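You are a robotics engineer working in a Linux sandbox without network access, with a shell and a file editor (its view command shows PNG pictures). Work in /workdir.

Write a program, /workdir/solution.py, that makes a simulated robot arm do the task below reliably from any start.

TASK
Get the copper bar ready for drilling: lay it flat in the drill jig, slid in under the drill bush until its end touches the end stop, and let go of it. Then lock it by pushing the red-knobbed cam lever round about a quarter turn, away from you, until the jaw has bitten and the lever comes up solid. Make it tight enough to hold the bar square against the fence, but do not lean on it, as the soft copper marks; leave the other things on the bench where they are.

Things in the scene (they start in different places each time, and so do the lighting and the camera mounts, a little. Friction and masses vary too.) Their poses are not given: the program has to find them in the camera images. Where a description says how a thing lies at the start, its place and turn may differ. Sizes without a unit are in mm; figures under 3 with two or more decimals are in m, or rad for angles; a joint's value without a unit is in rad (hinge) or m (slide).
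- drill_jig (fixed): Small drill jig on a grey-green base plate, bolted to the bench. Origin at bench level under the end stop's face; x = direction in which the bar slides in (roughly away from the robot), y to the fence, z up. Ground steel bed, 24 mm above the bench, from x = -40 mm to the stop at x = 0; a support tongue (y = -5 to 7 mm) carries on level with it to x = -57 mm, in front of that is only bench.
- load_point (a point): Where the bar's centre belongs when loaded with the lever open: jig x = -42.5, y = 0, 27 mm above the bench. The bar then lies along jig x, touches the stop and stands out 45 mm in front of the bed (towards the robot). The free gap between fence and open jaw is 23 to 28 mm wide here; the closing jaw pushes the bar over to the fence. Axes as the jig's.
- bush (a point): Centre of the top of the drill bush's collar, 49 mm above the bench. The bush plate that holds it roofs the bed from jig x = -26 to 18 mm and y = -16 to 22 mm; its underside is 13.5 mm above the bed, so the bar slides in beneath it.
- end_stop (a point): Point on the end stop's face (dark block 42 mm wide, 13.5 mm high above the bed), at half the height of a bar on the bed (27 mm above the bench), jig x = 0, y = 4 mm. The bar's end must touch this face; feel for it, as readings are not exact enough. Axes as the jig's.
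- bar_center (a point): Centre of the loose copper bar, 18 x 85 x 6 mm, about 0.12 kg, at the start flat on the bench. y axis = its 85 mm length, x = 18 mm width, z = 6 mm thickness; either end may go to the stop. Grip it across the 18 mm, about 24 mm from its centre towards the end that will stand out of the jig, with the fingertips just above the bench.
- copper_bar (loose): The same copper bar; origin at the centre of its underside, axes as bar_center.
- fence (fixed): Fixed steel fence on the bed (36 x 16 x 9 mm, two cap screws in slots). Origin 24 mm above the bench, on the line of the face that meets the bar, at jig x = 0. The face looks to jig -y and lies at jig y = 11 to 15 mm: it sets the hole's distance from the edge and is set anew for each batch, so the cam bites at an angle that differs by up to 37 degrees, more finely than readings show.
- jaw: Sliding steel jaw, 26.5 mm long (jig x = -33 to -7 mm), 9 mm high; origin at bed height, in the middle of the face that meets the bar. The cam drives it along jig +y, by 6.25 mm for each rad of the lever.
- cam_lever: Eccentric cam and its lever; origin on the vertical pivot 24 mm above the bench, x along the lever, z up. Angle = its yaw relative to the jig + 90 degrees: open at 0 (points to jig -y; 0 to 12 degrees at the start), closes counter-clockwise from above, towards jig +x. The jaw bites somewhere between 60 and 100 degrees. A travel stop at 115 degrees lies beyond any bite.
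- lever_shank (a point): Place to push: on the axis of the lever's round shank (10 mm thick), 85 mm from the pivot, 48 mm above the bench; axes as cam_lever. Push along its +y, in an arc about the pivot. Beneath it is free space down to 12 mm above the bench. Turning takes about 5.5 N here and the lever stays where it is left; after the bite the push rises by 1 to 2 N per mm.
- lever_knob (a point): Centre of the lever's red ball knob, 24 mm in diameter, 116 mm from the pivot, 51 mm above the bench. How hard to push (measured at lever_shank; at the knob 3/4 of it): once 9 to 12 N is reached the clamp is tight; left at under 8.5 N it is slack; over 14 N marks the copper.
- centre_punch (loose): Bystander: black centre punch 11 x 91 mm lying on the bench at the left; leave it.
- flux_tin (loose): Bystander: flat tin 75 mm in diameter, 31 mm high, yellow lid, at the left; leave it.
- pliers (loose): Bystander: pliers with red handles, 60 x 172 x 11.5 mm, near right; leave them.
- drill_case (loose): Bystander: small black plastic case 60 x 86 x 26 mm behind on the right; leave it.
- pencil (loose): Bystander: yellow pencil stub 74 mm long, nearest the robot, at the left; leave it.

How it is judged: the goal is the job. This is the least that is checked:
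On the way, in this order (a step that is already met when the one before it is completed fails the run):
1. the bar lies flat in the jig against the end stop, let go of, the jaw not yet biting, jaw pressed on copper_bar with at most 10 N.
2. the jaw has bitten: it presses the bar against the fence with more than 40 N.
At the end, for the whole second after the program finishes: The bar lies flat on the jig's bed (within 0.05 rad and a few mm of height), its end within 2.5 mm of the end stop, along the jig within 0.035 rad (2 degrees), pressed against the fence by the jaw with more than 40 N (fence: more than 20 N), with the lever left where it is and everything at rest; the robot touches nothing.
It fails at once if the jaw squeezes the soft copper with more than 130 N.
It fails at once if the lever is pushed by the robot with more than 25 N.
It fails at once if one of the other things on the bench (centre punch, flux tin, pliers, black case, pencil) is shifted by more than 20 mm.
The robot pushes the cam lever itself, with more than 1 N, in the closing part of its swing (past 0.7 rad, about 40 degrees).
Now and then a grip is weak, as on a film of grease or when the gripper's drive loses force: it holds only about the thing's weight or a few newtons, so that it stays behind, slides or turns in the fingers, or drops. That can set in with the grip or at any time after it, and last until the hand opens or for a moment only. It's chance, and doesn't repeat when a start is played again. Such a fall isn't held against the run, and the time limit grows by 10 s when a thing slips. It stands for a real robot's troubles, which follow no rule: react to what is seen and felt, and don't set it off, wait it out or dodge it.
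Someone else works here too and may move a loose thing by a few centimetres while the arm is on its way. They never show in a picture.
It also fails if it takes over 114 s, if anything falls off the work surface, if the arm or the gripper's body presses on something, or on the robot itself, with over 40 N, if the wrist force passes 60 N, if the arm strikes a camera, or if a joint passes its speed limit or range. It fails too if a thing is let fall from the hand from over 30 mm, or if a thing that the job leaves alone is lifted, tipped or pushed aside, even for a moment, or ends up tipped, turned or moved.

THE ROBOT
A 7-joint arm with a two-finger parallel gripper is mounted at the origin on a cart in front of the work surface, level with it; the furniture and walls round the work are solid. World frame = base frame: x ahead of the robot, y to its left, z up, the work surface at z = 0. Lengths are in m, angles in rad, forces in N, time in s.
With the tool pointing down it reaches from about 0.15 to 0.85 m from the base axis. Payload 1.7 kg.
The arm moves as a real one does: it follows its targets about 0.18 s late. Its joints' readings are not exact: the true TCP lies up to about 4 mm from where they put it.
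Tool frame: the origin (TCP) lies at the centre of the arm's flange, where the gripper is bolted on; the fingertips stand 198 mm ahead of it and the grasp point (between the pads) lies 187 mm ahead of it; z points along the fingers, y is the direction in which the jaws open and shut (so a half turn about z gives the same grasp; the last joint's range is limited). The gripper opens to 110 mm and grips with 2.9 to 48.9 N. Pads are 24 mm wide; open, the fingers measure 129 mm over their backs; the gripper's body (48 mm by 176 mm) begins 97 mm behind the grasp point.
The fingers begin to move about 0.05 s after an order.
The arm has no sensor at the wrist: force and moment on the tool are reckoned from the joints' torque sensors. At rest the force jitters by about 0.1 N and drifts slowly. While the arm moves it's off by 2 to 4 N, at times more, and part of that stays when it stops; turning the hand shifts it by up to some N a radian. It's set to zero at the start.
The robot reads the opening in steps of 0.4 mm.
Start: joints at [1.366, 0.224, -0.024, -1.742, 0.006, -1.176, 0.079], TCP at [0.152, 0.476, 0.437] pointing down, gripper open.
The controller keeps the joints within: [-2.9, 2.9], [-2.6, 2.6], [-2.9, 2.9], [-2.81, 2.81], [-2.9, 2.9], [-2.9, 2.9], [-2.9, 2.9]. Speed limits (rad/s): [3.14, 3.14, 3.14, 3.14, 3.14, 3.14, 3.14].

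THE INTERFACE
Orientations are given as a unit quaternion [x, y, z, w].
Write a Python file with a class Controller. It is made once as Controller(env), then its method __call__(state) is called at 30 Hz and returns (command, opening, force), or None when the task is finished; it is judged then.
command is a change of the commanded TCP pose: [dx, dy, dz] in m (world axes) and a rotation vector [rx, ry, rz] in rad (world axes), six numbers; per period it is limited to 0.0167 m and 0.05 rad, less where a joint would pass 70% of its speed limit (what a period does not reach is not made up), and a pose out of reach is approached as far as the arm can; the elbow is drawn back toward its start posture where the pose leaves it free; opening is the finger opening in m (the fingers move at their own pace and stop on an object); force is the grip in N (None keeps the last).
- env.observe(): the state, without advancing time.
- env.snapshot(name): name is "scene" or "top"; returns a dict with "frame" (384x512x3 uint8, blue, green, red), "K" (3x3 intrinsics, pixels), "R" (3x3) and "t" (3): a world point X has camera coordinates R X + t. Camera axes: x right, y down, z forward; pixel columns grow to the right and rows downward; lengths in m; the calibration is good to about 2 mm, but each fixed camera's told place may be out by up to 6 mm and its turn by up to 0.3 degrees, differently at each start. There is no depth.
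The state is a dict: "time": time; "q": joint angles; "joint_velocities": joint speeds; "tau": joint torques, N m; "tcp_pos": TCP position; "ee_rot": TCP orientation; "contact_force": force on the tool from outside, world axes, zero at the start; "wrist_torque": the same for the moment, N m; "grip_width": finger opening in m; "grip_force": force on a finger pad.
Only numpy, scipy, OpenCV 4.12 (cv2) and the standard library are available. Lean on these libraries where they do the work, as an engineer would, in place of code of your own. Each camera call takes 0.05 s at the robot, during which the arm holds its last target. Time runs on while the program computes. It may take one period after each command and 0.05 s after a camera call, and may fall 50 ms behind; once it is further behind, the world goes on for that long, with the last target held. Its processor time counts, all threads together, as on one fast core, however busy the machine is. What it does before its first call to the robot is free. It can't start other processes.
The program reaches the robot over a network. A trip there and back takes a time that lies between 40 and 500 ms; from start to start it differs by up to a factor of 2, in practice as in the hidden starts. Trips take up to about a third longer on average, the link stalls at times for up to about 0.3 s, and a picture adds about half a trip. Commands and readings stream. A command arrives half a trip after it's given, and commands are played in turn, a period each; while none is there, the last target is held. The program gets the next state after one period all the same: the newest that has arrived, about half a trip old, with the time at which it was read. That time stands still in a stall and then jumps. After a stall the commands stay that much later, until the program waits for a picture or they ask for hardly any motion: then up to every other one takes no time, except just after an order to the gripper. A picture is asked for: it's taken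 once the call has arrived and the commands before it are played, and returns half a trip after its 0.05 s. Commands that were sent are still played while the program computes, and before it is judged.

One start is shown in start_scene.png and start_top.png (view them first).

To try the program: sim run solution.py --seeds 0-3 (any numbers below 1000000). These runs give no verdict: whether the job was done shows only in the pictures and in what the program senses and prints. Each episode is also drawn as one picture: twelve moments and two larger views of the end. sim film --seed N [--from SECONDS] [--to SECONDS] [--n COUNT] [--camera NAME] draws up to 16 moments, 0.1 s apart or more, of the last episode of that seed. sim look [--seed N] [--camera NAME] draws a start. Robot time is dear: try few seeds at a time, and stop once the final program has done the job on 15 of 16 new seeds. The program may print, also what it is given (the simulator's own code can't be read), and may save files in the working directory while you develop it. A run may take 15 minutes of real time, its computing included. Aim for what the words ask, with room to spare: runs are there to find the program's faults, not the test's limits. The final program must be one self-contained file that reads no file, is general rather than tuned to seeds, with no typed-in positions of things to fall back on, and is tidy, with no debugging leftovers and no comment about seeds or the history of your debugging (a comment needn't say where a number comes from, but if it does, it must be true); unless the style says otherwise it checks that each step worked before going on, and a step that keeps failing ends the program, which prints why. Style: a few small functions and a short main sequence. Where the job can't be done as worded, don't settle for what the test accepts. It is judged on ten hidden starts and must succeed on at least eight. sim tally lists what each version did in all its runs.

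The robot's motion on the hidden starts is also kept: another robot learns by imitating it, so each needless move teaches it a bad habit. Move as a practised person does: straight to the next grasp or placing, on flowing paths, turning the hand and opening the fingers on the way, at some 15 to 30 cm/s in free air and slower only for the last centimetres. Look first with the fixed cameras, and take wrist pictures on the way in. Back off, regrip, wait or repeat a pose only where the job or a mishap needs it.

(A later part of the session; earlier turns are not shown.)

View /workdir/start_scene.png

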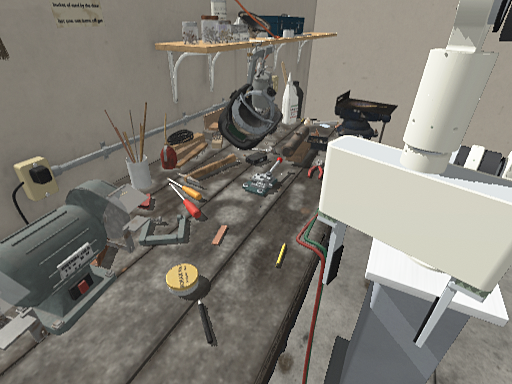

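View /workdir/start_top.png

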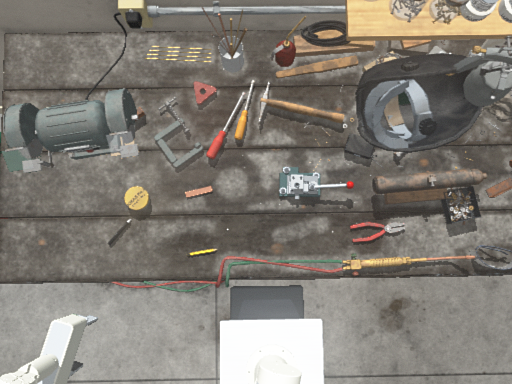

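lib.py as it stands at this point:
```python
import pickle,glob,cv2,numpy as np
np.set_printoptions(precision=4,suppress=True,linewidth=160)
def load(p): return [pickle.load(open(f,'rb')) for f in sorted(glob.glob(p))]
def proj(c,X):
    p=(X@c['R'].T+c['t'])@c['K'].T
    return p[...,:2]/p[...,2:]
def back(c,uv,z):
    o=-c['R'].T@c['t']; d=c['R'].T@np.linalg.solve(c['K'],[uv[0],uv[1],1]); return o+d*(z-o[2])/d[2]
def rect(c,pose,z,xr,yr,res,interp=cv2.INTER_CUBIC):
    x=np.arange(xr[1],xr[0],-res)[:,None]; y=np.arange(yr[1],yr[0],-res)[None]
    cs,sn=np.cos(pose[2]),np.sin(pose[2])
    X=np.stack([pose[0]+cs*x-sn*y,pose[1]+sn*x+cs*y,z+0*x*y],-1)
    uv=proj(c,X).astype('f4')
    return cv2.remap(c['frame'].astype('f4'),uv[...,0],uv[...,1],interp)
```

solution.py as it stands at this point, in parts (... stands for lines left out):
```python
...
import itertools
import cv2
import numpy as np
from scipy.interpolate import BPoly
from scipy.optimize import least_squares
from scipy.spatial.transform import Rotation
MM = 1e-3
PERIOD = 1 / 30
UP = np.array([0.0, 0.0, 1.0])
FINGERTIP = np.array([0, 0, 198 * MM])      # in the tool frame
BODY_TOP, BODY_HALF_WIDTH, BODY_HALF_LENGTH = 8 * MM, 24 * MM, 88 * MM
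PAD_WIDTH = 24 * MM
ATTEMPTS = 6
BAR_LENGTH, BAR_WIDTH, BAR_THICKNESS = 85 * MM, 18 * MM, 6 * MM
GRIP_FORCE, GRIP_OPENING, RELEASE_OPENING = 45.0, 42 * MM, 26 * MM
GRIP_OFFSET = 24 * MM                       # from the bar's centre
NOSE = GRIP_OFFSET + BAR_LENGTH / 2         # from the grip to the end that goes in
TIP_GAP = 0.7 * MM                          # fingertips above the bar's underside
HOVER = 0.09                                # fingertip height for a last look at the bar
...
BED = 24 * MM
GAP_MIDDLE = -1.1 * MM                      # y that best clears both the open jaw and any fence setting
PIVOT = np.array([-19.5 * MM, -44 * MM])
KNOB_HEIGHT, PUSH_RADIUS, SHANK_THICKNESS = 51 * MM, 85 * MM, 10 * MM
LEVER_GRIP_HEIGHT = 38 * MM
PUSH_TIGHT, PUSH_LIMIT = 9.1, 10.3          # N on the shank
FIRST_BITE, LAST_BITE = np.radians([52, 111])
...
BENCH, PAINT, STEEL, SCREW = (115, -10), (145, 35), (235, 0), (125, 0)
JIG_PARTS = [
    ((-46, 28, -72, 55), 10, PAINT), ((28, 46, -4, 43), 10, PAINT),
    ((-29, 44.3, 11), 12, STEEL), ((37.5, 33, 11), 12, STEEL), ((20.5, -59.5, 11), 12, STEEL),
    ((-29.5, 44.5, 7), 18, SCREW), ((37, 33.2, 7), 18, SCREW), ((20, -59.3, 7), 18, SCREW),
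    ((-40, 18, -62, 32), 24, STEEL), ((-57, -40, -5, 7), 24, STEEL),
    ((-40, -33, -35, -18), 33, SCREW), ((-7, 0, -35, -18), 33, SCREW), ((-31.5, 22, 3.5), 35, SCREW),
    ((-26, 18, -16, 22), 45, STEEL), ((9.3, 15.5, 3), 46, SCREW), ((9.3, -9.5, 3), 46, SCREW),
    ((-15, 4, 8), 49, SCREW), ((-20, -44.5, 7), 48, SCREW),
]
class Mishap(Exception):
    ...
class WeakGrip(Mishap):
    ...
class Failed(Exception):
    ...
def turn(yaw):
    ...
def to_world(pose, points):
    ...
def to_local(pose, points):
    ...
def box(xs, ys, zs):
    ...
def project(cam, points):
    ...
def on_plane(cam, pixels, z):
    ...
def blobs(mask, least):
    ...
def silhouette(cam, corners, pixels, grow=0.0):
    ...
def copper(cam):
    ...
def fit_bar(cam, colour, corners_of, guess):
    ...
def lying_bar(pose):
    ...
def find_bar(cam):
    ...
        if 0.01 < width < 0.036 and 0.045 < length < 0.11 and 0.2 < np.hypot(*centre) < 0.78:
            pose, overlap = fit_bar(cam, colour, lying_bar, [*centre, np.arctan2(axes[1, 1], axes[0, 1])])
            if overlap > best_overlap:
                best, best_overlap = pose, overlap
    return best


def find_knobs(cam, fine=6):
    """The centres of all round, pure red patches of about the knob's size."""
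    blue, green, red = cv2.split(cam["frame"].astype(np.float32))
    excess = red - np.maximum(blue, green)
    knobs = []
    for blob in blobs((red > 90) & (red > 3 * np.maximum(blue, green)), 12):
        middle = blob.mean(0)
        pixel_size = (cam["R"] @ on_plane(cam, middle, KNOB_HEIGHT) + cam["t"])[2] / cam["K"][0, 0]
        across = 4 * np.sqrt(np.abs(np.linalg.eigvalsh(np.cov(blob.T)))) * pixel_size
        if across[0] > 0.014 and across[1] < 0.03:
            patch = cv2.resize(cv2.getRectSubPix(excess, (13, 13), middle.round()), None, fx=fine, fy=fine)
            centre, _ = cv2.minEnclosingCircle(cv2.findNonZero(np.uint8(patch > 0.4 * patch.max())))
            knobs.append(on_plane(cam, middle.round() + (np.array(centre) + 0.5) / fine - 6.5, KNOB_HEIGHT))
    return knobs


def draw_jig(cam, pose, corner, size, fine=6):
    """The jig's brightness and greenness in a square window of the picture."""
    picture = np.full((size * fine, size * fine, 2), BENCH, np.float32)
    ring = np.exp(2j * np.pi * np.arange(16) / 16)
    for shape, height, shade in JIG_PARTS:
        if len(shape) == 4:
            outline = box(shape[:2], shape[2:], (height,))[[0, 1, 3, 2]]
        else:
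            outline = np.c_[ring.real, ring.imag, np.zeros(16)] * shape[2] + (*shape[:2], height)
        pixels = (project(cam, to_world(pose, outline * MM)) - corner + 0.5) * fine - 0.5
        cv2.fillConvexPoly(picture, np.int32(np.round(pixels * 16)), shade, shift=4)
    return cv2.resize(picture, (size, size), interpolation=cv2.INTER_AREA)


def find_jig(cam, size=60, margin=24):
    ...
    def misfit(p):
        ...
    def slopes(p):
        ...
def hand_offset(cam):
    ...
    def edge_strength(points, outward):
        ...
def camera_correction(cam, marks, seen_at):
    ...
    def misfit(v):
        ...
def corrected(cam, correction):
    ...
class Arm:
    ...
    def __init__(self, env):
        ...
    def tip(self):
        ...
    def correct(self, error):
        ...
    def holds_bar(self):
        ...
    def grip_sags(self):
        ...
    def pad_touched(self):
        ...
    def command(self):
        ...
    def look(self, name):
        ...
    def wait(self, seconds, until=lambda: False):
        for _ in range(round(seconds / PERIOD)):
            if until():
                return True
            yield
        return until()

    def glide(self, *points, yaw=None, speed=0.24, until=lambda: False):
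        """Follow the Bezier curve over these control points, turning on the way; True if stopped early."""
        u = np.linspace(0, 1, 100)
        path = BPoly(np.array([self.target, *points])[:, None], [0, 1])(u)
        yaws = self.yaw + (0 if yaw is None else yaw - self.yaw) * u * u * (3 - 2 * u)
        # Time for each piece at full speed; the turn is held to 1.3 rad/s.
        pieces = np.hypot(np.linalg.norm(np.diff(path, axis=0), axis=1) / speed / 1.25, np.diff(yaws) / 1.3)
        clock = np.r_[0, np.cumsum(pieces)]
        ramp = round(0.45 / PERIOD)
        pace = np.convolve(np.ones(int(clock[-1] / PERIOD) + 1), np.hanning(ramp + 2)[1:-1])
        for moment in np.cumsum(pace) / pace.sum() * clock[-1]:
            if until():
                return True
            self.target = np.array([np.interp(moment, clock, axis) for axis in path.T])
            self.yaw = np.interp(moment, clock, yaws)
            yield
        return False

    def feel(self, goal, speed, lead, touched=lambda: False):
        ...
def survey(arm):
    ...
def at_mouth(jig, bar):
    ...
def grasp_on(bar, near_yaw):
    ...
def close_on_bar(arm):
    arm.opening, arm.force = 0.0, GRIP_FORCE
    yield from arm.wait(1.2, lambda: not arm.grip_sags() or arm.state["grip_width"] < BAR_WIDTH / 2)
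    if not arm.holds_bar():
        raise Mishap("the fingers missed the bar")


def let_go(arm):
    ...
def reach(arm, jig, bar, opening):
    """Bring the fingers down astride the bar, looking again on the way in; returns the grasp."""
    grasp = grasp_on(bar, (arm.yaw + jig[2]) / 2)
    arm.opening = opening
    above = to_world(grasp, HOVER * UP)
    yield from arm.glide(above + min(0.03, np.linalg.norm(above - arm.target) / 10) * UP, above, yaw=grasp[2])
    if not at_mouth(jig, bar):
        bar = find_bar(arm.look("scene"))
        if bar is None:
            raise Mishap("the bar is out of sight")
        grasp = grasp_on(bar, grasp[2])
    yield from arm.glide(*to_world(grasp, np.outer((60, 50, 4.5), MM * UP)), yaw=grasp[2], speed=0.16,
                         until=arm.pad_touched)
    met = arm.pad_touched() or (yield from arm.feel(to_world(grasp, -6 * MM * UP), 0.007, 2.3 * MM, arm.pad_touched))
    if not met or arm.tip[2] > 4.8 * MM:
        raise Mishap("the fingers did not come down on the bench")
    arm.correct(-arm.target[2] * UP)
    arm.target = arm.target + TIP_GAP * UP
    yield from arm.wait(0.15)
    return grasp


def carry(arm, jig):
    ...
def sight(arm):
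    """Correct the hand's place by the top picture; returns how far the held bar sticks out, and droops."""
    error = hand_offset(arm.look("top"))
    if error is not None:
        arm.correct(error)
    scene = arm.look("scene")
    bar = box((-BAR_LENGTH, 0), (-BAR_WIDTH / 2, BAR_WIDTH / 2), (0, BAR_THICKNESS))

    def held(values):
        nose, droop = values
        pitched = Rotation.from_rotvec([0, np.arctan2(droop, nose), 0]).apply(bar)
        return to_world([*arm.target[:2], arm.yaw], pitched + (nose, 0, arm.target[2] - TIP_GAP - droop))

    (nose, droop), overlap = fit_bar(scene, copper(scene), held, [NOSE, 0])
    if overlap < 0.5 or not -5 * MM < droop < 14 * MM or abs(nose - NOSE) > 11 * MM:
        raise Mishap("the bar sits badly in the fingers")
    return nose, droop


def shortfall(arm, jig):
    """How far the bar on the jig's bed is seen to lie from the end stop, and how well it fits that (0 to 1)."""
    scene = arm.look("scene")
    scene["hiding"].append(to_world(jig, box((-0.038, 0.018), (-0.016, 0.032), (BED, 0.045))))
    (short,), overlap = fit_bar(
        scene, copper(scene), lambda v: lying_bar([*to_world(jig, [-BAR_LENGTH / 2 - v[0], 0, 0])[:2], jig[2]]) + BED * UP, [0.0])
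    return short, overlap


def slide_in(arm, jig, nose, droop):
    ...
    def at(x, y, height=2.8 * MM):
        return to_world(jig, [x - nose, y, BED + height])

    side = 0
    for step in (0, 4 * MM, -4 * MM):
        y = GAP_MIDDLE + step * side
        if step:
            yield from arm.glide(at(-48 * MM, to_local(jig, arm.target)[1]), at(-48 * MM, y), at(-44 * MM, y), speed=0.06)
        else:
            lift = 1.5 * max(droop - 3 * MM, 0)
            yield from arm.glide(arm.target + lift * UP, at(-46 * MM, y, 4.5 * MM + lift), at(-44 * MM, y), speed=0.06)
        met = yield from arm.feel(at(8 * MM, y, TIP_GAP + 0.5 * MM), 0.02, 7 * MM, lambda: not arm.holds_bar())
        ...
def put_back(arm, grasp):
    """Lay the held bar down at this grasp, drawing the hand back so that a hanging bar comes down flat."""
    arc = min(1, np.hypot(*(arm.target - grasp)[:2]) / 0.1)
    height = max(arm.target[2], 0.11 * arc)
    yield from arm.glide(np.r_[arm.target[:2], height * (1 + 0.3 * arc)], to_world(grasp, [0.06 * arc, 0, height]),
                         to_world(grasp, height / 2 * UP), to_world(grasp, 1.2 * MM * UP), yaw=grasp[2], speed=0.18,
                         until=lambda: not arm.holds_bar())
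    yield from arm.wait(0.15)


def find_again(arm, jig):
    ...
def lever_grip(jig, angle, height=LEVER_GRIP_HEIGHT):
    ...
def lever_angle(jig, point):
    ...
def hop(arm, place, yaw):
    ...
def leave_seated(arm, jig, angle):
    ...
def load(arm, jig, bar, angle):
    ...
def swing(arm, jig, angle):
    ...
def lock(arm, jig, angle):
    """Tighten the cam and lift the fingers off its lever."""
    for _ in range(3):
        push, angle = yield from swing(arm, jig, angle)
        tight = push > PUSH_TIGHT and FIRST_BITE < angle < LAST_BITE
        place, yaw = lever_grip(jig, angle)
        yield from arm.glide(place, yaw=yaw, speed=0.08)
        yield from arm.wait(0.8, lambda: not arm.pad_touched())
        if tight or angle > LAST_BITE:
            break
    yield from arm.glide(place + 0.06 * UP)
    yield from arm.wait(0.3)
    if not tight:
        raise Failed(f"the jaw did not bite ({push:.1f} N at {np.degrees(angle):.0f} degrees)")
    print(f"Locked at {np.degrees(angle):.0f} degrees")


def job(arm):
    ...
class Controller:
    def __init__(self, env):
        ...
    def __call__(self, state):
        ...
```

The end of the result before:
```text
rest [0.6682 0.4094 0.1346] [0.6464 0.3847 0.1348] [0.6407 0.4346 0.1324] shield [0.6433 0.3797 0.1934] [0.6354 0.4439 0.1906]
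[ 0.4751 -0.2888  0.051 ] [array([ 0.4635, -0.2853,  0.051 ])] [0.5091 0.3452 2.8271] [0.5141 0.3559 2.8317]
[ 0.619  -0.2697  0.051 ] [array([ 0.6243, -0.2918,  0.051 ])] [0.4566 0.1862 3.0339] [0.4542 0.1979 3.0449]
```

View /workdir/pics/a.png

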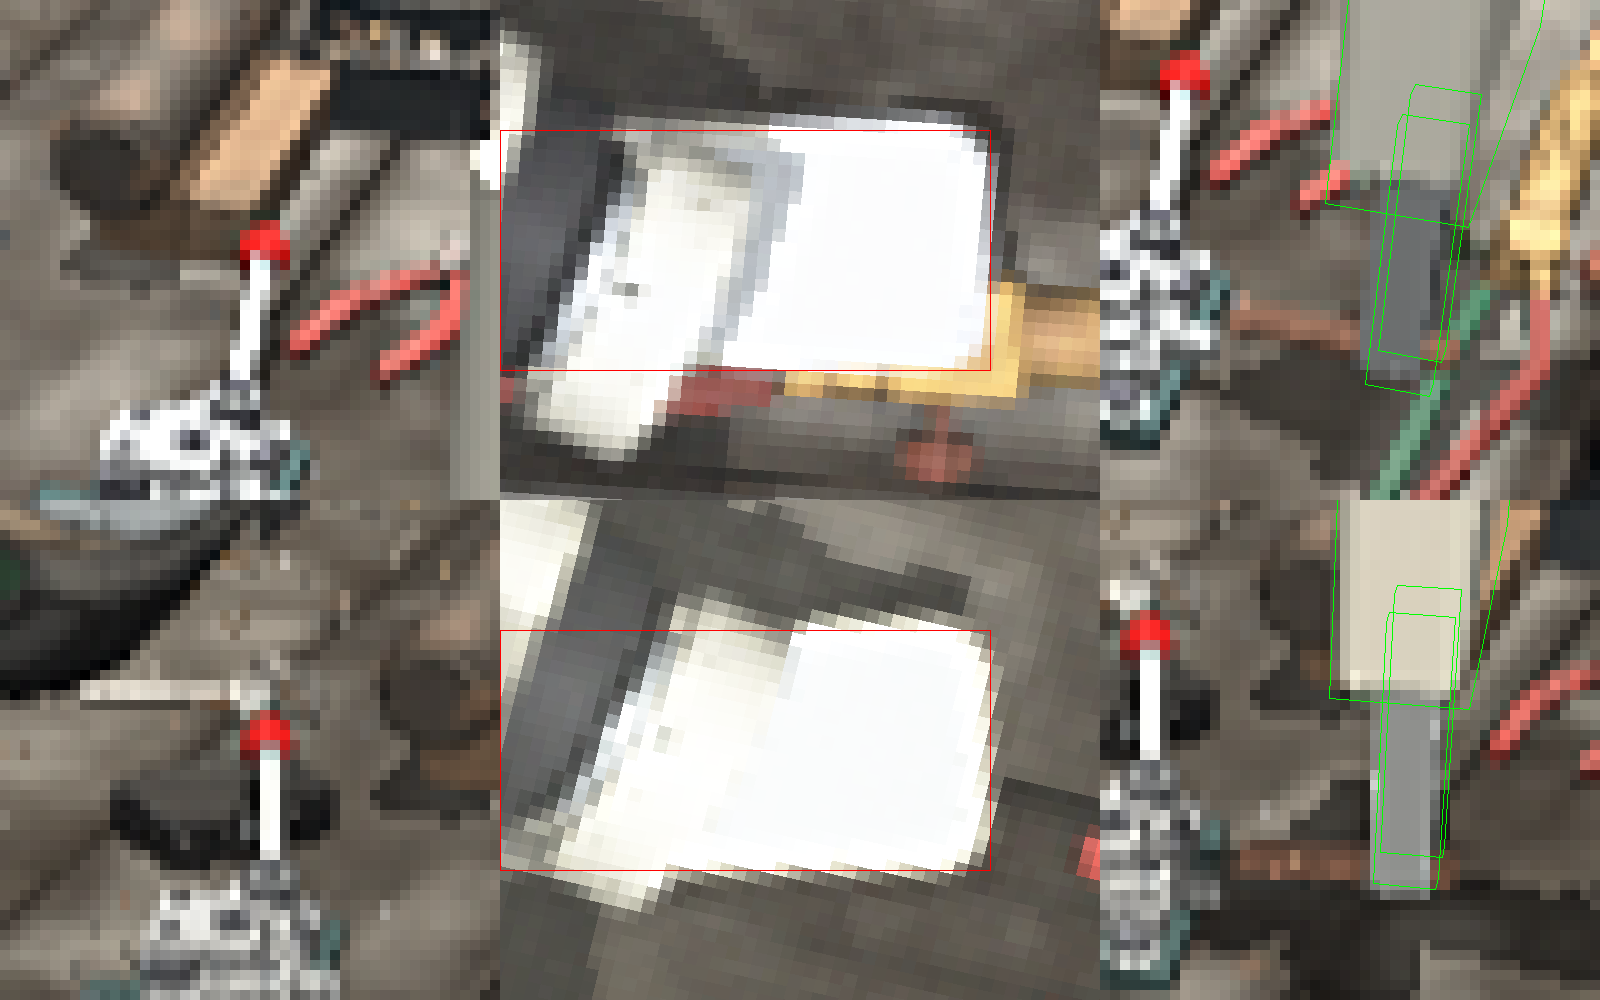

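```bash
cd /workdir; cat > t11.py <<'E'
from lib import *
from solution import *
for f in sorted(glob.glob('d/e[3456]_*')):
    e=pickle.load(open(f,'rb')); out=[]
    for p in [p for p in e['pics'] if p['tag']=='sight' and p['name']=='scene']:
        bar = box((-BAR_LENGTH, 0), (-BAR_WIDTH / 2, BAR_WIDTH / 2), (0, BAR_THICKNESS)); tg=p['target'].copy()
        if 'e3' in f:
            off=hand_offset(e['pics'][[i for i,q in enumerate(e['pics']) if q is p][0]+1]); tg+=off; p['hiding']=[h+off for h in p['hiding']]
        def held(v):
            nose,droop=v[:2]; dz=v[2] if len(v)>2 else 0
            return to_world([*tg[:2],p['yaw']],Rotation.from_rotvec([0,np.arctan2(droop,nose),0]).apply(bar)+(nose,0,tg[2]-TIP_GAP-droop+dz))
        a,o=fit_bar(p,copper(p),held,[NOSE,0]); b,o2=fit_bar(p,copper(p),held,[NOSE,0,0])
        out.append('(%.0f|%.1f dz%.1f n%.1f %.2f)'%(a[1]*1e3,b[1]*1e3,b[2]*1e3,(b[0]-a[0])*1e3,o2))
    print(f[2:9],'r=%.1f'%(1e3*np.hypot(*(to_local(e['jig'],e['knob'])[:2]-PIVOT))),'ang %.0f'%np.degrees(lever_angle(e['jig'],e['knob'])),*out)
E
python t11.py
```

```text
e3_4765 r=115.6 ang -0 (8|5.8 dz-1.6 n-0.0 0.85) (-0|1.8 dz1.7 n-0.1 0.83)
e3_5080 r=116.1 ang -0 (-1|1.0 dz1.8 n-0.7 0.79)
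e3_5260 r=115.3 ang 5 (2|3.4 dz1.3 n0.0 0.71)
e3_5327 r=115.7 ang 5 (18|14.6 dz-2.6 n0.4 0.70) (2|3.0 dz1.1 n-0.7 0.63)
e3_5663 r=116.0 ang 2 (8|0.8 dz-5.9 n1.4 0.84) (1|-2.5 dz-2.9 n0.3 0.84)
e3_6459 r=116.2 ang 3 (1|1.9 dz0.8 n-0.0 0.72)
e4_4905 r=115.7 ang 6 (3|4.9 dz1.6 n-1.0 0.77)
e4_5225 r=115.9 ang 7 (4|2.1 dz-1.6 n0.7 0.80)
e4_5382 r=114.6 ang 7 (1|-1.7 dz-2.1 n0.2 0.78)
e4_6164 r=115.6 ang 1 (2|4.1 dz1.3 n0.1 0.84)
e4_6369 r=116.2 ang 7 (11|4.8 dz-4.6 n1.5 0.81) (4|0.1 dz-3.0 n0.3 0.82) (5|0.4 dz-3.2 n0.1 0.82) (8|1.0 dz-5.2 n0.2 0.83) (5|-0.0 dz-3.4 n-0.0 0.82)
e4_6956 r=116.2 ang 1 (4|3.1 dz-0.6 n-0.1 0.74)
e5_4905 r=115.7 ang 6 (3|2.9 dz0.2 n-0.1 0.77) (3|1.9 dz-0.8 n0.2 0.77)
e5_5080 r=116.1 ang -0 (1|-2.2 dz-2.8 n0.2 0.80)
e5_5225 r=115.9 ang 7 (4|1.9 dz-1.8 n0.8 0.80) (3|-0.6 dz-2.8 n1.1 0.76)
e5_5382 r=114.6 ang 7 (1|-1.8 dz-2.3 n0.2 0.78)
e5_6164 r=115.6 ang 1 (2|4.2 dz1.4 n0.1 0.83) (3|4.5 dz1.4 n0.1 0.81)
e5_6369 r=116.2 ang 7 (5|0.9 dz-3.4 n0.6 0.78)
e5_6459 r=116.2 ang 3 (2|0.0 dz-1.6 n-0.2 0.80) (-25|92.1 dz106.2 n-27.9 0.21) (-24|-15.5 dz6.6 n-0.2 0.79) (-26|-16.9 dz7.3 n1.0 0.78) (-25|80.5 dz97.9 n-29.6 0.17) (-25|-18.4 dz5.4 n0.7 0.80)
e5_6956 r=116.2 ang 1 (4|3.1 dz-0.6 n-0.1 0.74)
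e6_4739 r=119.8 ang 4 (-9|-2.2 dz5.3 n-0.0 0.76) (-11|-3.9 dz5.4 n0.1 0.78) (-11|-4.0 dz5.6 n0.3 0.82) (-12|-4.3 dz5.3 n0.6 0.80) (-11|-3.9 dz5.6 n-0.0 0.80) (-12|-4.9 dz5.0 n-0.1 0.76)
e6_4783 r=116.1 ang 1 (1|1.4 dz0.5 n-0.0 0.80)
e6_5806 r=116.0 ang 11 (7|4.5 dz-1.4 n-0.2 0.85)
e6_6459 r=116.2 ang 3 (2|0.0 dz-1.6 n-0.2 0.80) (-25|92.1 dz106.2 n-27.9 0.21) (3|7.4 dz3.6 n-0.6 0.76)
```

```bash
cd /workdir; python - <<'E'
s=open('solution.py').read()
def rep(a,b,n=1):
    global s
    assert s.count(a)==n,(a,s.count(a))
    s=s.replace(a,b)
def between(a,b,new):
    global s
    s=s[:s.index(a)]+new+s[s.index(b):]
between("def find_knobs","def draw_jig",'''def find_knobs(cam, fine=6):
    """The centres of all round patches of about the knob's size and of its red, which is purer than the tools'."""
    blue, green, red = cv2.split(cam["frame"].astype(np.float32))
    grey = np.maximum(blue, green)
    knobs = []
    for blob in blobs((red > 90) & (red > 3 * grey), 12):
        middle = blob.mean(0).round()
        pixel_size = (cam["R"] @ on_plane(cam, middle, KNOB_HEIGHT) + cam["t"])[2] / cam["K"][0, 0]
        across = 4 * np.sqrt(np.abs(np.linalg.eigvalsh(np.cov(blob.T)))) * pixel_size
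        if across[0] > 0.014 and across[1] < 0.03:
            patch = cv2.resize(cv2.getRectSubPix(red - 1.8 * grey, (13, 13), middle), None, fx=fine, fy=fine)
            disc = max(blobs(patch > 0.35 * patch.max(), 1), key=len)
            centre, _ = cv2.minEnclosingCircle(np.int32(disc))
            knobs.append(on_plane(cam, middle + (np.array(centre) + 0.5) / fine - 6.5, KNOB_HEIGHT))
    return knobs


''')
rep("not -5 * MM < droop < 14 * MM","abs(droop) > 15 * MM")
rep("at(8 * MM, y,","at(10 * MM, y,")
rep("speed=0.24,","speed=0.3,"); rep(" / speed / 1.25,"," / speed,"); rep("speed=0.16","speed=0.2"); rep("speed=0.18","speed=0.22")
rep("speed=0.06","speed=0.075",3); rep("speed=0.08","speed=0.1")
rep('''    yield from arm.wait(1.2, lambda: not arm.grip_sags() or arm.state["grip_width"] < BAR_WIDTH / 2)
''','''    yield from arm.wait(1.2, lambda: arm.state["grip_width"] < BAR_WIDTH + 1 * MM)
    yield from arm.wait(0.1)
''')
rep('''    if not at_mouth(jig, bar):
        bar = find_bar(arm.look("scene"))
        if bar is None:
            raise Mishap("the bar is out of sight")
        grasp = grasp_on(bar, grasp[2])
''','''    seen = None if at_mouth(jig, bar) else find_bar(arm.look("scene"))
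    if seen is not None and np.hypot(*(seen - bar)[:2]) < 0.1:
        grasp = grasp_on(seen, grasp[2])
''')
rep('''    (short,), overlap = fit_bar(
        scene, copper(scene), lambda v: lying_bar([*to_world(jig, [-BAR_LENGTH / 2 - v[0], 0, 0])[:2], jig[2]]) + BED * UP, [0.0])
''','''
    def loaded(values):
        return to_world(jig, lying_bar([-BAR_LENGTH / 2 - values[0], 0, 0]) + BED * UP)

    (short,), overlap = fit_bar(scene, copper(scene), loaded, [0.0])
''')
rep('''            yield from arm.glide(at(-48 * MM, to_local(jig, arm.target)[1]), at(-48 * MM, y), at(-44 * MM, y), speed=0.075)
        else:
            lift = 1.5 * max(droop - 3 * MM, 0)
            yield from arm.glide(arm.target + lift * UP, at(-46 * MM, y, 4.5 * MM + lift), at(-44 * MM, y), speed=0.075)
''','''            via = at(-48 * MM, to_local(jig, arm.target)[1]), at(-48 * MM, y)
        else:
            lift = 1.5 * max(droop - 3 * MM, 0)
            via = arm.target + lift * UP, at(-46 * MM, y, 4.5 * MM + lift)
        yield from arm.glide(*via, at(-44 * MM, y), speed=0.075)
''')
open('solution.py','w').write(s)
E
cat > t12.py <<'E'
from lib import *
from solution import *
seen=set()
for f in sorted(glob.glob('d/e[3456]_*')):
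    if f[5:9] in seen: continue
    seen.add(f[5:9]); e=pickle.load(open(f,'rb')); j,k=find_jig(e['pics'][0])
    old=e['knob']; ks=find_knobs(e['pics'][1])
    print(f[2:9],'r=%.1f'%(1e3*np.hypot(*(to_local(j,k)[:2]-PIVOT))),(1e3*(k-old)).round(1),[(1e3*(q-k)).round(1) for q in ks])
E
python t12.py; awk 'length>120{print FILENAME": "FNR}' solution.py; sed -n '/^class Arm/,$p' solution.py
```

```text
e3_4765 r=115.5 [-0.   0.1  0. ] [array([ 6.7, -3.7,  0. ])]
e3_5080 r=115.7 [-0.3  0.3  0. ] [array([-11. ,   3.3,   0. ])]
e3_5260 r=115.3 [-0.1  0.1  0. ] [array([  9.9, -11. ,   0. ])]
e3_5327 r=115.5 [-0.1  0.2  0. ] [array([ 10.9, -10. ,   0. ])]
e3_5663 r=115.9 [-0.4  0.1  0. ] [array([ 9.1, -5.8,  0. ])]
e3_6459 r=116.0 [-0.1  0.2  0. ] [array([-7.4,  1.8,  0. ])]
e4_4905 r=115.5 [0.1 0.2 0. ] [array([-6.1,  0.5,  0. ])]
e4_5225 r=115.7 [-0.1  0.   0. ] []
e4_5382 r=114.8 [-0.2 -0.1  0. ] [array([ 5.1, -1.1,  0. ])]
e4_6164 r=115.2 [-0.2  0.3  0. ] []
e4_6369 r=115.9 [0.1 0.4 0. ] []
e4_6956 r=116.5 [-0.2 -0.2  0. ] [array([-5.1, -9.2,  0. ])]
e6_4739 r=115.9 [6.4 5.1 0. ] [array([ -2.7, -20.9,   0. ])]
e6_4783 r=116.0 [-0.   0.2  0. ] [array([12.2, -3.1,  0. ])]
e6_5806 r=115.8 [-0.7 -0.   0. ] [array([  5.9, -21.6,   0. ])]
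class Arm:
    """The commanded pose and grip. Its moves are generators that yield once a period."""

    def __init__(self, env):
        self.env = env
        self.state = env.observe()
        self.sent = self.state["tcp_pos"], Rotation.from_quat(self.state["ee_rot"])
        self.bias = np.zeros(3)             # from the arm's readings to the top camera's world
        self.scene_correction = np.zeros(6)
        self.target = self.tip
        heading = self.sent[1].apply([1, 0, 0])
        self.yaw = np.arctan2(heading[1], heading[0])
        self.opening, self.force = self.state["grip_width"], GRIP_FORCE

    @property
    def tip(self):
        return self.state["tcp_pos"] + self.bias + Rotation.from_quat(self.state["ee_rot"]).apply(FINGERTIP)

    def correct(self, error):
        """Take note that the hand is this far from where it was thought to be."""
        self.bias = self.bias + error
        self.target = self.target + error

    def holds_bar(self):
        return abs(self.state["grip_width"] - BAR_WIDTH) < 3 * MM

    def grip_sags(self):
        return self.state["grip_force"] < 0.75 * GRIP_FORCE or not self.holds_bar()

    def pad_touched(self):
        return self.state["grip_force"] > 0.5

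    def command(self):
        tool = turn(self.yaw) * Rotation.from_rotvec([np.pi, 0, 0])
        tcp = self.target - self.bias - tool.apply(FINGERTIP)
        step = np.r_[tcp - self.sent[0], (tool * self.sent[1].inv()).as_rotvec()]
        self.sent = tcp, tool
        return step, self.opening, self.force

    def look(self, name):
        """A picture, with the hand's pose and the corners of those of its parts that may hide things."""
        cam = corrected(self.env.snapshot(name), self.scene_correction * (name == "scene"))
        self.state = self.env.observe()
        cam["tcp"], cam["tool"] = self.state["tcp_pos"] + self.bias, Rotation.from_quat(self.state["ee_rot"])
        pad = self.state["grip_width"] / 2
        parts = [box((-0.024, 0.024), (-0.088, 0.088), (0, 0.09))]
        parts += [box((-0.012, 0.012), (s * pad, s * (pad + 0.0095)), (0.09, FINGERTIP[2])) for s in (-1, 1)]
        cam["hiding"] = [cam["tcp"] + cam["tool"].apply(part) for part in parts]
        return cam

    def wait(self, seconds, until=lambda: False):
        for _ in range(round(seconds / PERIOD)):
            if until():
                return True
            yield
        return until()

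    def glide(self, *points, yaw=None, speed=0.3, until=lambda: False):
        """Follow the Bezier curve over these control points, turning on the way; True if stopped early."""
        u = np.linspace(0, 1, 100)
        path = BPoly(np.array([self.target, *points])[:, None], [0, 1])(u)
        yaws = self.yaw + (0 if yaw is None else yaw - self.yaw) * u * u * (3 - 2 * u)
        # Time for each piece at full speed; the turn is held to 1.3 rad/s.
        pieces = np.hypot(np.linalg.norm(np.diff(path, axis=0), axis=1) / speed, np.diff(yaws) / 1.3)
        clock = np.r_[0, np.cumsum(pieces)]
        ramp = round(0.45 / PERIOD)
        pace = np.convolve(np.ones(int(clock[-1] / PERIOD) + 1), np.hanning(ramp + 2)[1:-1])
        for moment in np.cumsum(pace) / pace.sum() * clock[-1]:
            if until():
                return True
            self.target = np.array([np.interp(moment, clock, axis) for axis in path.T])
            self.yaw = np.interp(moment, clock, yaws)
            yield
        return False

    def feel(self, goal, speed, lead, touched=lambda: False):
        """Creep straight to the goal; True if something is met, which is then only just touched.

        The target never leads the last reading by more than `lead`, which bounds the force
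        however late the readings come.
        """
        heading = (goal - self.target) / np.linalg.norm(goal - self.target)
        yield from self.wait(1.5, lambda: np.linalg.norm(self.target - self.tip) < lead)
        free = self.state["contact_force"]
        for _ in range(round(6 / PERIOD)):
            ahead, left = (self.target - self.tip) @ heading, (goal - self.target) @ heading
            if touched() or (free - self.state["contact_force"]) @ heading > 5.5:
                break
            if left + ahead < 0.8 * MM:
                return False
            self.target = self.target + heading * np.clip(lead - ahead, 0, min(speed * PERIOD, left))
            yield
        self.target = self.target - heading * ahead
        return True


# ---------------------------------------------------------------- the job

def survey(arm):
    """Find the jig, its knob and the bar, and bring the scene camera to agree with the top one."""
    top, scene = arm.look("top"), arm.look("scene")
    jig, knob = find_jig(top)
    bar, bar_aside = find_bar(top), find_bar(scene)
    if bar is None and bar_aside is None:
        raise Failed("the bar is not to be seen")
    pairs = [(knob, k) for k in find_knobs(scene) if np.linalg.norm(k - knob) < 0.035]
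    if bar is not None and bar_aside is not None and np.hypot(*(bar - bar_aside)[:2]) < 0.035:
        pairs.append((bar * (1, 1, 0), bar_aside * (1, 1, 0)))
        arm.correct((bar - bar_aside) * (0.5, 0.5, 0))      # the truth lies between the two
    if pairs:
        arm.scene_correction = camera_correction(scene, *zip(*pairs))
    return jig, knob, bar_aside if bar is None else bar


def at_mouth(jig, bar):
    """Whether the bar may be leaning on the jig, in which case the slanting scene view misplaces it."""
    x, y, _ = to_local(jig, bar * (1, 1, 0))
    return -0.12 < x < 0 and abs(y) < 0.06


def grasp_on(bar, near_yaw):
    """The hand's pose for gripping the bar, by the end that keeps its yaw nearer to near_yaw."""
    yaw = near_yaw + (bar[2] - near_yaw + np.pi / 2) % np.pi - np.pi / 2
    return np.r_[to_world([*bar[:2], yaw], [-GRIP_OFFSET, 0, 0])[:2], yaw]


def close_on_bar(arm):
    arm.opening, arm.force = 0.0, GRIP_FORCE
    yield from arm.wait(1.2, lambda: arm.state["grip_width"] < BAR_WIDTH + 1 * MM)
    yield from arm.wait(0.1)
    if not arm.holds_bar():
        raise Mishap("the fingers missed the bar")


def let_go(arm):
    arm.opening = RELEASE_OPENING
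    yield from arm.wait(1.2, lambda: arm.state["grip_width"] > BAR_WIDTH + 3 * MM)


def reach(arm, jig, bar, opening):
    """Bring the fingers down astride the bar, looking again on the way in; returns the grasp."""
    grasp = grasp_on(bar, (arm.yaw + jig[2]) / 2)
    arm.opening = opening
    above = to_world(grasp, HOVER * UP)
    yield from arm.glide(above + min(0.03, np.linalg.norm(above - arm.target) / 10) * UP, above, yaw=grasp[2])
    seen = None if at_mouth(jig, bar) else find_bar(arm.look("scene"))
    if seen is not None and np.hypot(*(seen - bar)[:2]) < 0.1:
        grasp = grasp_on(seen, grasp[2])
    yield from arm.glide(*to_world(grasp, np.outer((60, 50, 4.5), MM * UP)), yaw=grasp[2], speed=0.2,
                         until=arm.pad_touched)
    met = arm.pad_touched() or (yield from arm.feel(to_world(grasp, -6 * MM * UP), 0.007, 2.3 * MM, arm.pad_touched))
    if not met or arm.tip[2] > 4.8 * MM:
        raise Mishap("the fingers did not come down on the bench")
    arm.correct(-arm.target[2] * UP)
    arm.target = arm.target + TIP_GAP * UP
    yield from arm.wait(0.15)
    return grasp


def carry(arm, jig):
    """Bring the bar in front of the jig's mouth, in line with it."""
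    ready = to_world(jig, [-NOSE - 62 * MM, 0, BED + 4.5 * MM])
    if ((yield from arm.glide(arm.target + 0.11 * UP, to_world(jig, [-0.16, 0, 0.09]), ready, yaw=jig[2],
                              until=arm.grip_sags))
            or (yield from arm.wait(0.25, arm.grip_sags))):
        raise WeakGrip("the grip gave way")


def sight(arm):
    """Correct the hand's place by the top picture; returns how far the held bar sticks out, and droops."""
    error = hand_offset(arm.look("top"))
    if error is not None:
        arm.correct(error)
    scene = arm.look("scene")
    bar = box((-BAR_LENGTH, 0), (-BAR_WIDTH / 2, BAR_WIDTH / 2), (0, BAR_THICKNESS))

    def held(values):
        nose, droop = values
        pitched = Rotation.from_rotvec([0, np.arctan2(droop, nose), 0]).apply(bar)
        return to_world([*arm.target[:2], arm.yaw], pitched + (nose, 0, arm.target[2] - TIP_GAP - droop))

    (nose, droop), overlap = fit_bar(scene, copper(scene), held, [NOSE, 0])
    if overlap < 0.5 or abs(droop) > 15 * MM or abs(nose - NOSE) > 11 * MM:
        raise Mishap("the bar sits badly in the fingers")
    return nose, droop


def shortfall(arm, jig):
    """How far the bar on the jig's bed is seen to lie from the end stop, and how well it fits that (0 to 1)."""
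    scene = arm.look("scene")
    scene["hiding"].append(to_world(jig, box((-0.038, 0.018), (-0.016, 0.032), (BED, 0.045))))

    def loaded(values):
        return to_world(jig, lying_bar([-BAR_LENGTH / 2 - values[0], 0, 0]) + BED * UP)

    (short,), overlap = fit_bar(scene, copper(scene), loaded, [0.0])
    return short, overlap


def slide_in(arm, jig, nose, droop):
    """Slide the held bar between fence and jaw until it meets the end stop, sidestepping if it catches.

    A drooping bar is lifted over the tongue, which levels it as the hand comes down.
    """
    def at(x, y, height=2.8 * MM):
        return to_world(jig, [x - nose, y, BED + height])

    side = 0
    for step in (0, 4 * MM, -4 * MM):
        y = GAP_MIDDLE + step * side
        if step:
            via = at(-48 * MM, to_local(jig, arm.target)[1]), at(-48 * MM, y)
        else:
            lift = 1.5 * max(droop - 3 * MM, 0)
            via = arm.target + lift * UP, at(-46 * MM, y, 4.5 * MM + lift)
        yield from arm.glide(*via, at(-44 * MM, y), speed=0.075)
        met = yield from arm.feel(at(10 * MM, y, TIP_GAP + 0.5 * MM), 0.02, 7 * MM, lambda: not arm.holds_bar())
        reached = to_local(jig, arm.target)[0] + nose
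        if not arm.holds_bar():
            raise Mishap("the bar dropped")
        if reached > -15 * MM and (met or shortfall(arm, jig)[0] < 10 * MM):
            return
        if not met:
            break
        side = side or (-1 if reached < -36 * MM else 1)      # the fence begins before the jaw does
    yield from arm.glide(at(-62 * MM, y), speed=0.075)
    raise Mishap("the bar does not go in")


def put_back(arm, grasp):
    """Lay the held bar down at this grasp, drawing the hand back so that a hanging bar comes down flat."""
    arc = min(1, np.hypot(*(arm.target - grasp)[:2]) / 0.1)
    height = max(arm.target[2], 0.11 * arc)
    yield from arm.glide(np.r_[arm.target[:2], height * (1 + 0.3 * arc)], to_world(grasp, [0.06 * arc, 0, height]),
                         to_world(grasp, height / 2 * UP), to_world(grasp, 1.2 * MM * UP), yaw=grasp[2], speed=0.22,
                         until=lambda: not arm.holds_bar())
    yield from arm.wait(0.15)


def find_again(arm, jig):
    """Open the hand, rise and look for the bar; if need be, move aside to clear the view from the top."""
    arm.opening = GRIP_OPENING
    yield from arm.glide(arm.target + max(HOVER - arm.target[2], 0.01) * UP)
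    bar = find_bar(arm.look("scene"))
    if bar is not None and not at_mouth(jig, bar):
        return bar
    for swing in (0.55, -1.1):
        aside = turn(swing if to_local(jig, arm.target)[1] < 0.12 else -abs(swing)).apply(arm.target)
        yield from arm.glide(np.r_[aside[:2] * 0.38 / np.hypot(*aside[:2]), 0.14])
        yield from arm.wait(0.2)
        bar = find_bar(arm.look("top"))
        if bar is not None:
            return bar
    raise Failed("the bar is not to be found on the bench")


def lever_grip(jig, angle, height=LEVER_GRIP_HEIGHT):
    """Fingertip place and yaw that put the shank midway between the pads, the lever being at this angle.

    When pushed, the shank trails the hand and so bears on the pad's outer edge, at PUSH_RADIUS.
    """
    lever = np.r_[to_world(jig, [*PIVOT, 0])[:2], jig[2] + angle - np.pi / 2]
    return to_world(lever, [PUSH_RADIUS - PAD_WIDTH / 2, 0, height]), lever[2] - 0.04


def lever_angle(jig, point):
    x, y = to_local(jig, point)[:2] - PIVOT
    return np.arctan2(x, -y)


def hop(arm, place, yaw):
    """Go up and over the jig, and straight down to a place."""
    yield from arm.glide(arm.target + 0.09 * UP, place + 0.08 * UP, place + 0.05 * UP, place, yaw=yaw)


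def leave_seated(arm, jig, angle):
    """Let go and straddle the lever; if the bar is then seen short of the stop, push it home again."""
    yield from let_go(arm)
    yield from hop(arm, *lever_grip(jig, angle))
    short, overlap = shortfall(arm, jig)
    if overlap < 0.45:
        raise Mishap("the bar is not in the jig")
    if short > 4 * MM:
        arm.opening = RELEASE_OPENING + 8 * MM
        yield from hop(arm, to_world(jig, [-NOSE - short, GAP_MIDDLE, BED + 1.2 * MM]), jig[2])
        yield from arm.wait(0.2)
        yield from close_on_bar(arm)
        yield from arm.feel(to_world(jig, [8 * MM - NOSE, GAP_MIDDLE, BED + 1.2 * MM]), 0.02, 7 * MM)
        yield from let_go(arm)
        yield from hop(arm, *lever_grip(jig, angle))
        if shortfall(arm, jig)[0] > 6 * MM:
            raise Failed("the bar does not stay at the end stop")


def load(arm, jig, bar, angle):
    """Put the bar in the jig, trying again after a mishap; ends with the fingers astride the lever."""
    astride, free_spot = False, grasp_on(bar, jig[2])
    for attempt in range(ATTEMPTS):
        try:
            if not astride:
                grasp = yield from reach(arm, jig, bar, GRIP_OPENING + min(attempt, 3) * 3 * MM)
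                free_spot = free_spot if at_mouth(jig, bar) else grasp
            yield from close_on_bar(arm)
            yield from carry(arm, jig)
            yield from slide_in(arm, jig, *sight(arm))
            yield from leave_seated(arm, jig, angle)
            return
        except Mishap as mishap:
            print(f"Attempt {attempt + 1}: {mishap}")
            if arm.holds_bar():
                yield from put_back(arm, free_spot)
            astride = isinstance(mishap, WeakGrip) and arm.holds_bar()
            if astride:
                yield from let_go(arm)
            else:
                bar = yield from find_again(arm, jig)
    raise Failed("the bar could not be loaded")


def swing(arm, jig, angle):
    """Push the lever round with one pad until it comes up solid; returns the push and the lever's angle.

    The gripper reports, and is set to, the mean force of its two pads, which is half of a push on one.
    Set so, the finger gives way like a torque wrench, and late readings cannot overtighten the clamp.
    """
    arm.force = PUSH_LIMIT / 2
    radius, speed = PUSH_RADIUS - PAD_WIDTH / 2, 0.0
    for _ in range(round(12 / PERIOD)):
        push, width = 2 * arm.state["grip_force"], arm.state["grip_width"]
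        hand = lever_angle(jig, arm.tip)
        shank = hand - (width - SHANK_THICKNESS) / 2 / PUSH_RADIUS
        if (push > PUSH_TIGHT and shank > FIRST_BITE) or width > RELEASE_OPENING + 12 * MM or shank > LAST_BITE:
            break
        wanted = np.interp(angle, np.radians([50, 70, 105]), [0.09, 0.028, 0.022])
        speed = min(wanted * np.interp(push, [7.5, 9], [1, 0.5]), speed + 0.3 * PERIOD)
        if (angle - hand) * radius < 0.6 * speed + 10 * MM:
            angle += speed * PERIOD / radius
        arm.target, arm.yaw = lever_grip(jig, angle)
        yield
    return push, shank


def lock(arm, jig, angle):
    """Tighten the cam and lift the fingers off its lever."""
    for _ in range(3):
        push, angle = yield from swing(arm, jig, angle)
        tight = push > PUSH_TIGHT and FIRST_BITE < angle < LAST_BITE
        place, yaw = lever_grip(jig, angle)
        yield from arm.glide(place, yaw=yaw, speed=0.1)
        yield from arm.wait(0.8, lambda: not arm.pad_touched())
        if tight or angle > LAST_BITE:
            break
    yield from arm.glide(place + 0.06 * UP)
    yield from arm.wait(0.3)
    if not tight:
        raise Failed(f"the jaw did not bite ({push:.1f} N at {np.degrees(angle):.0f} degrees)")
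    print(f"Locked at {np.degrees(angle):.0f} degrees")


def job(arm):
    jig, knob, bar = survey(arm)
    angle = lever_angle(jig, knob)
    yield from load(arm, jig, bar, angle)
    yield from lock(arm, jig, angle)


class Controller:
    def __init__(self, env):
        self.arm = Arm(env)
        self.job = job(self.arm)

    def __call__(self, state):
        self.arm.state = state
        try:
            next(self.job)
        except StopIteration:
            return None
        except Failed as reason:
            print("Giving up:", reason)
            return None
        return self.arm.command()
```

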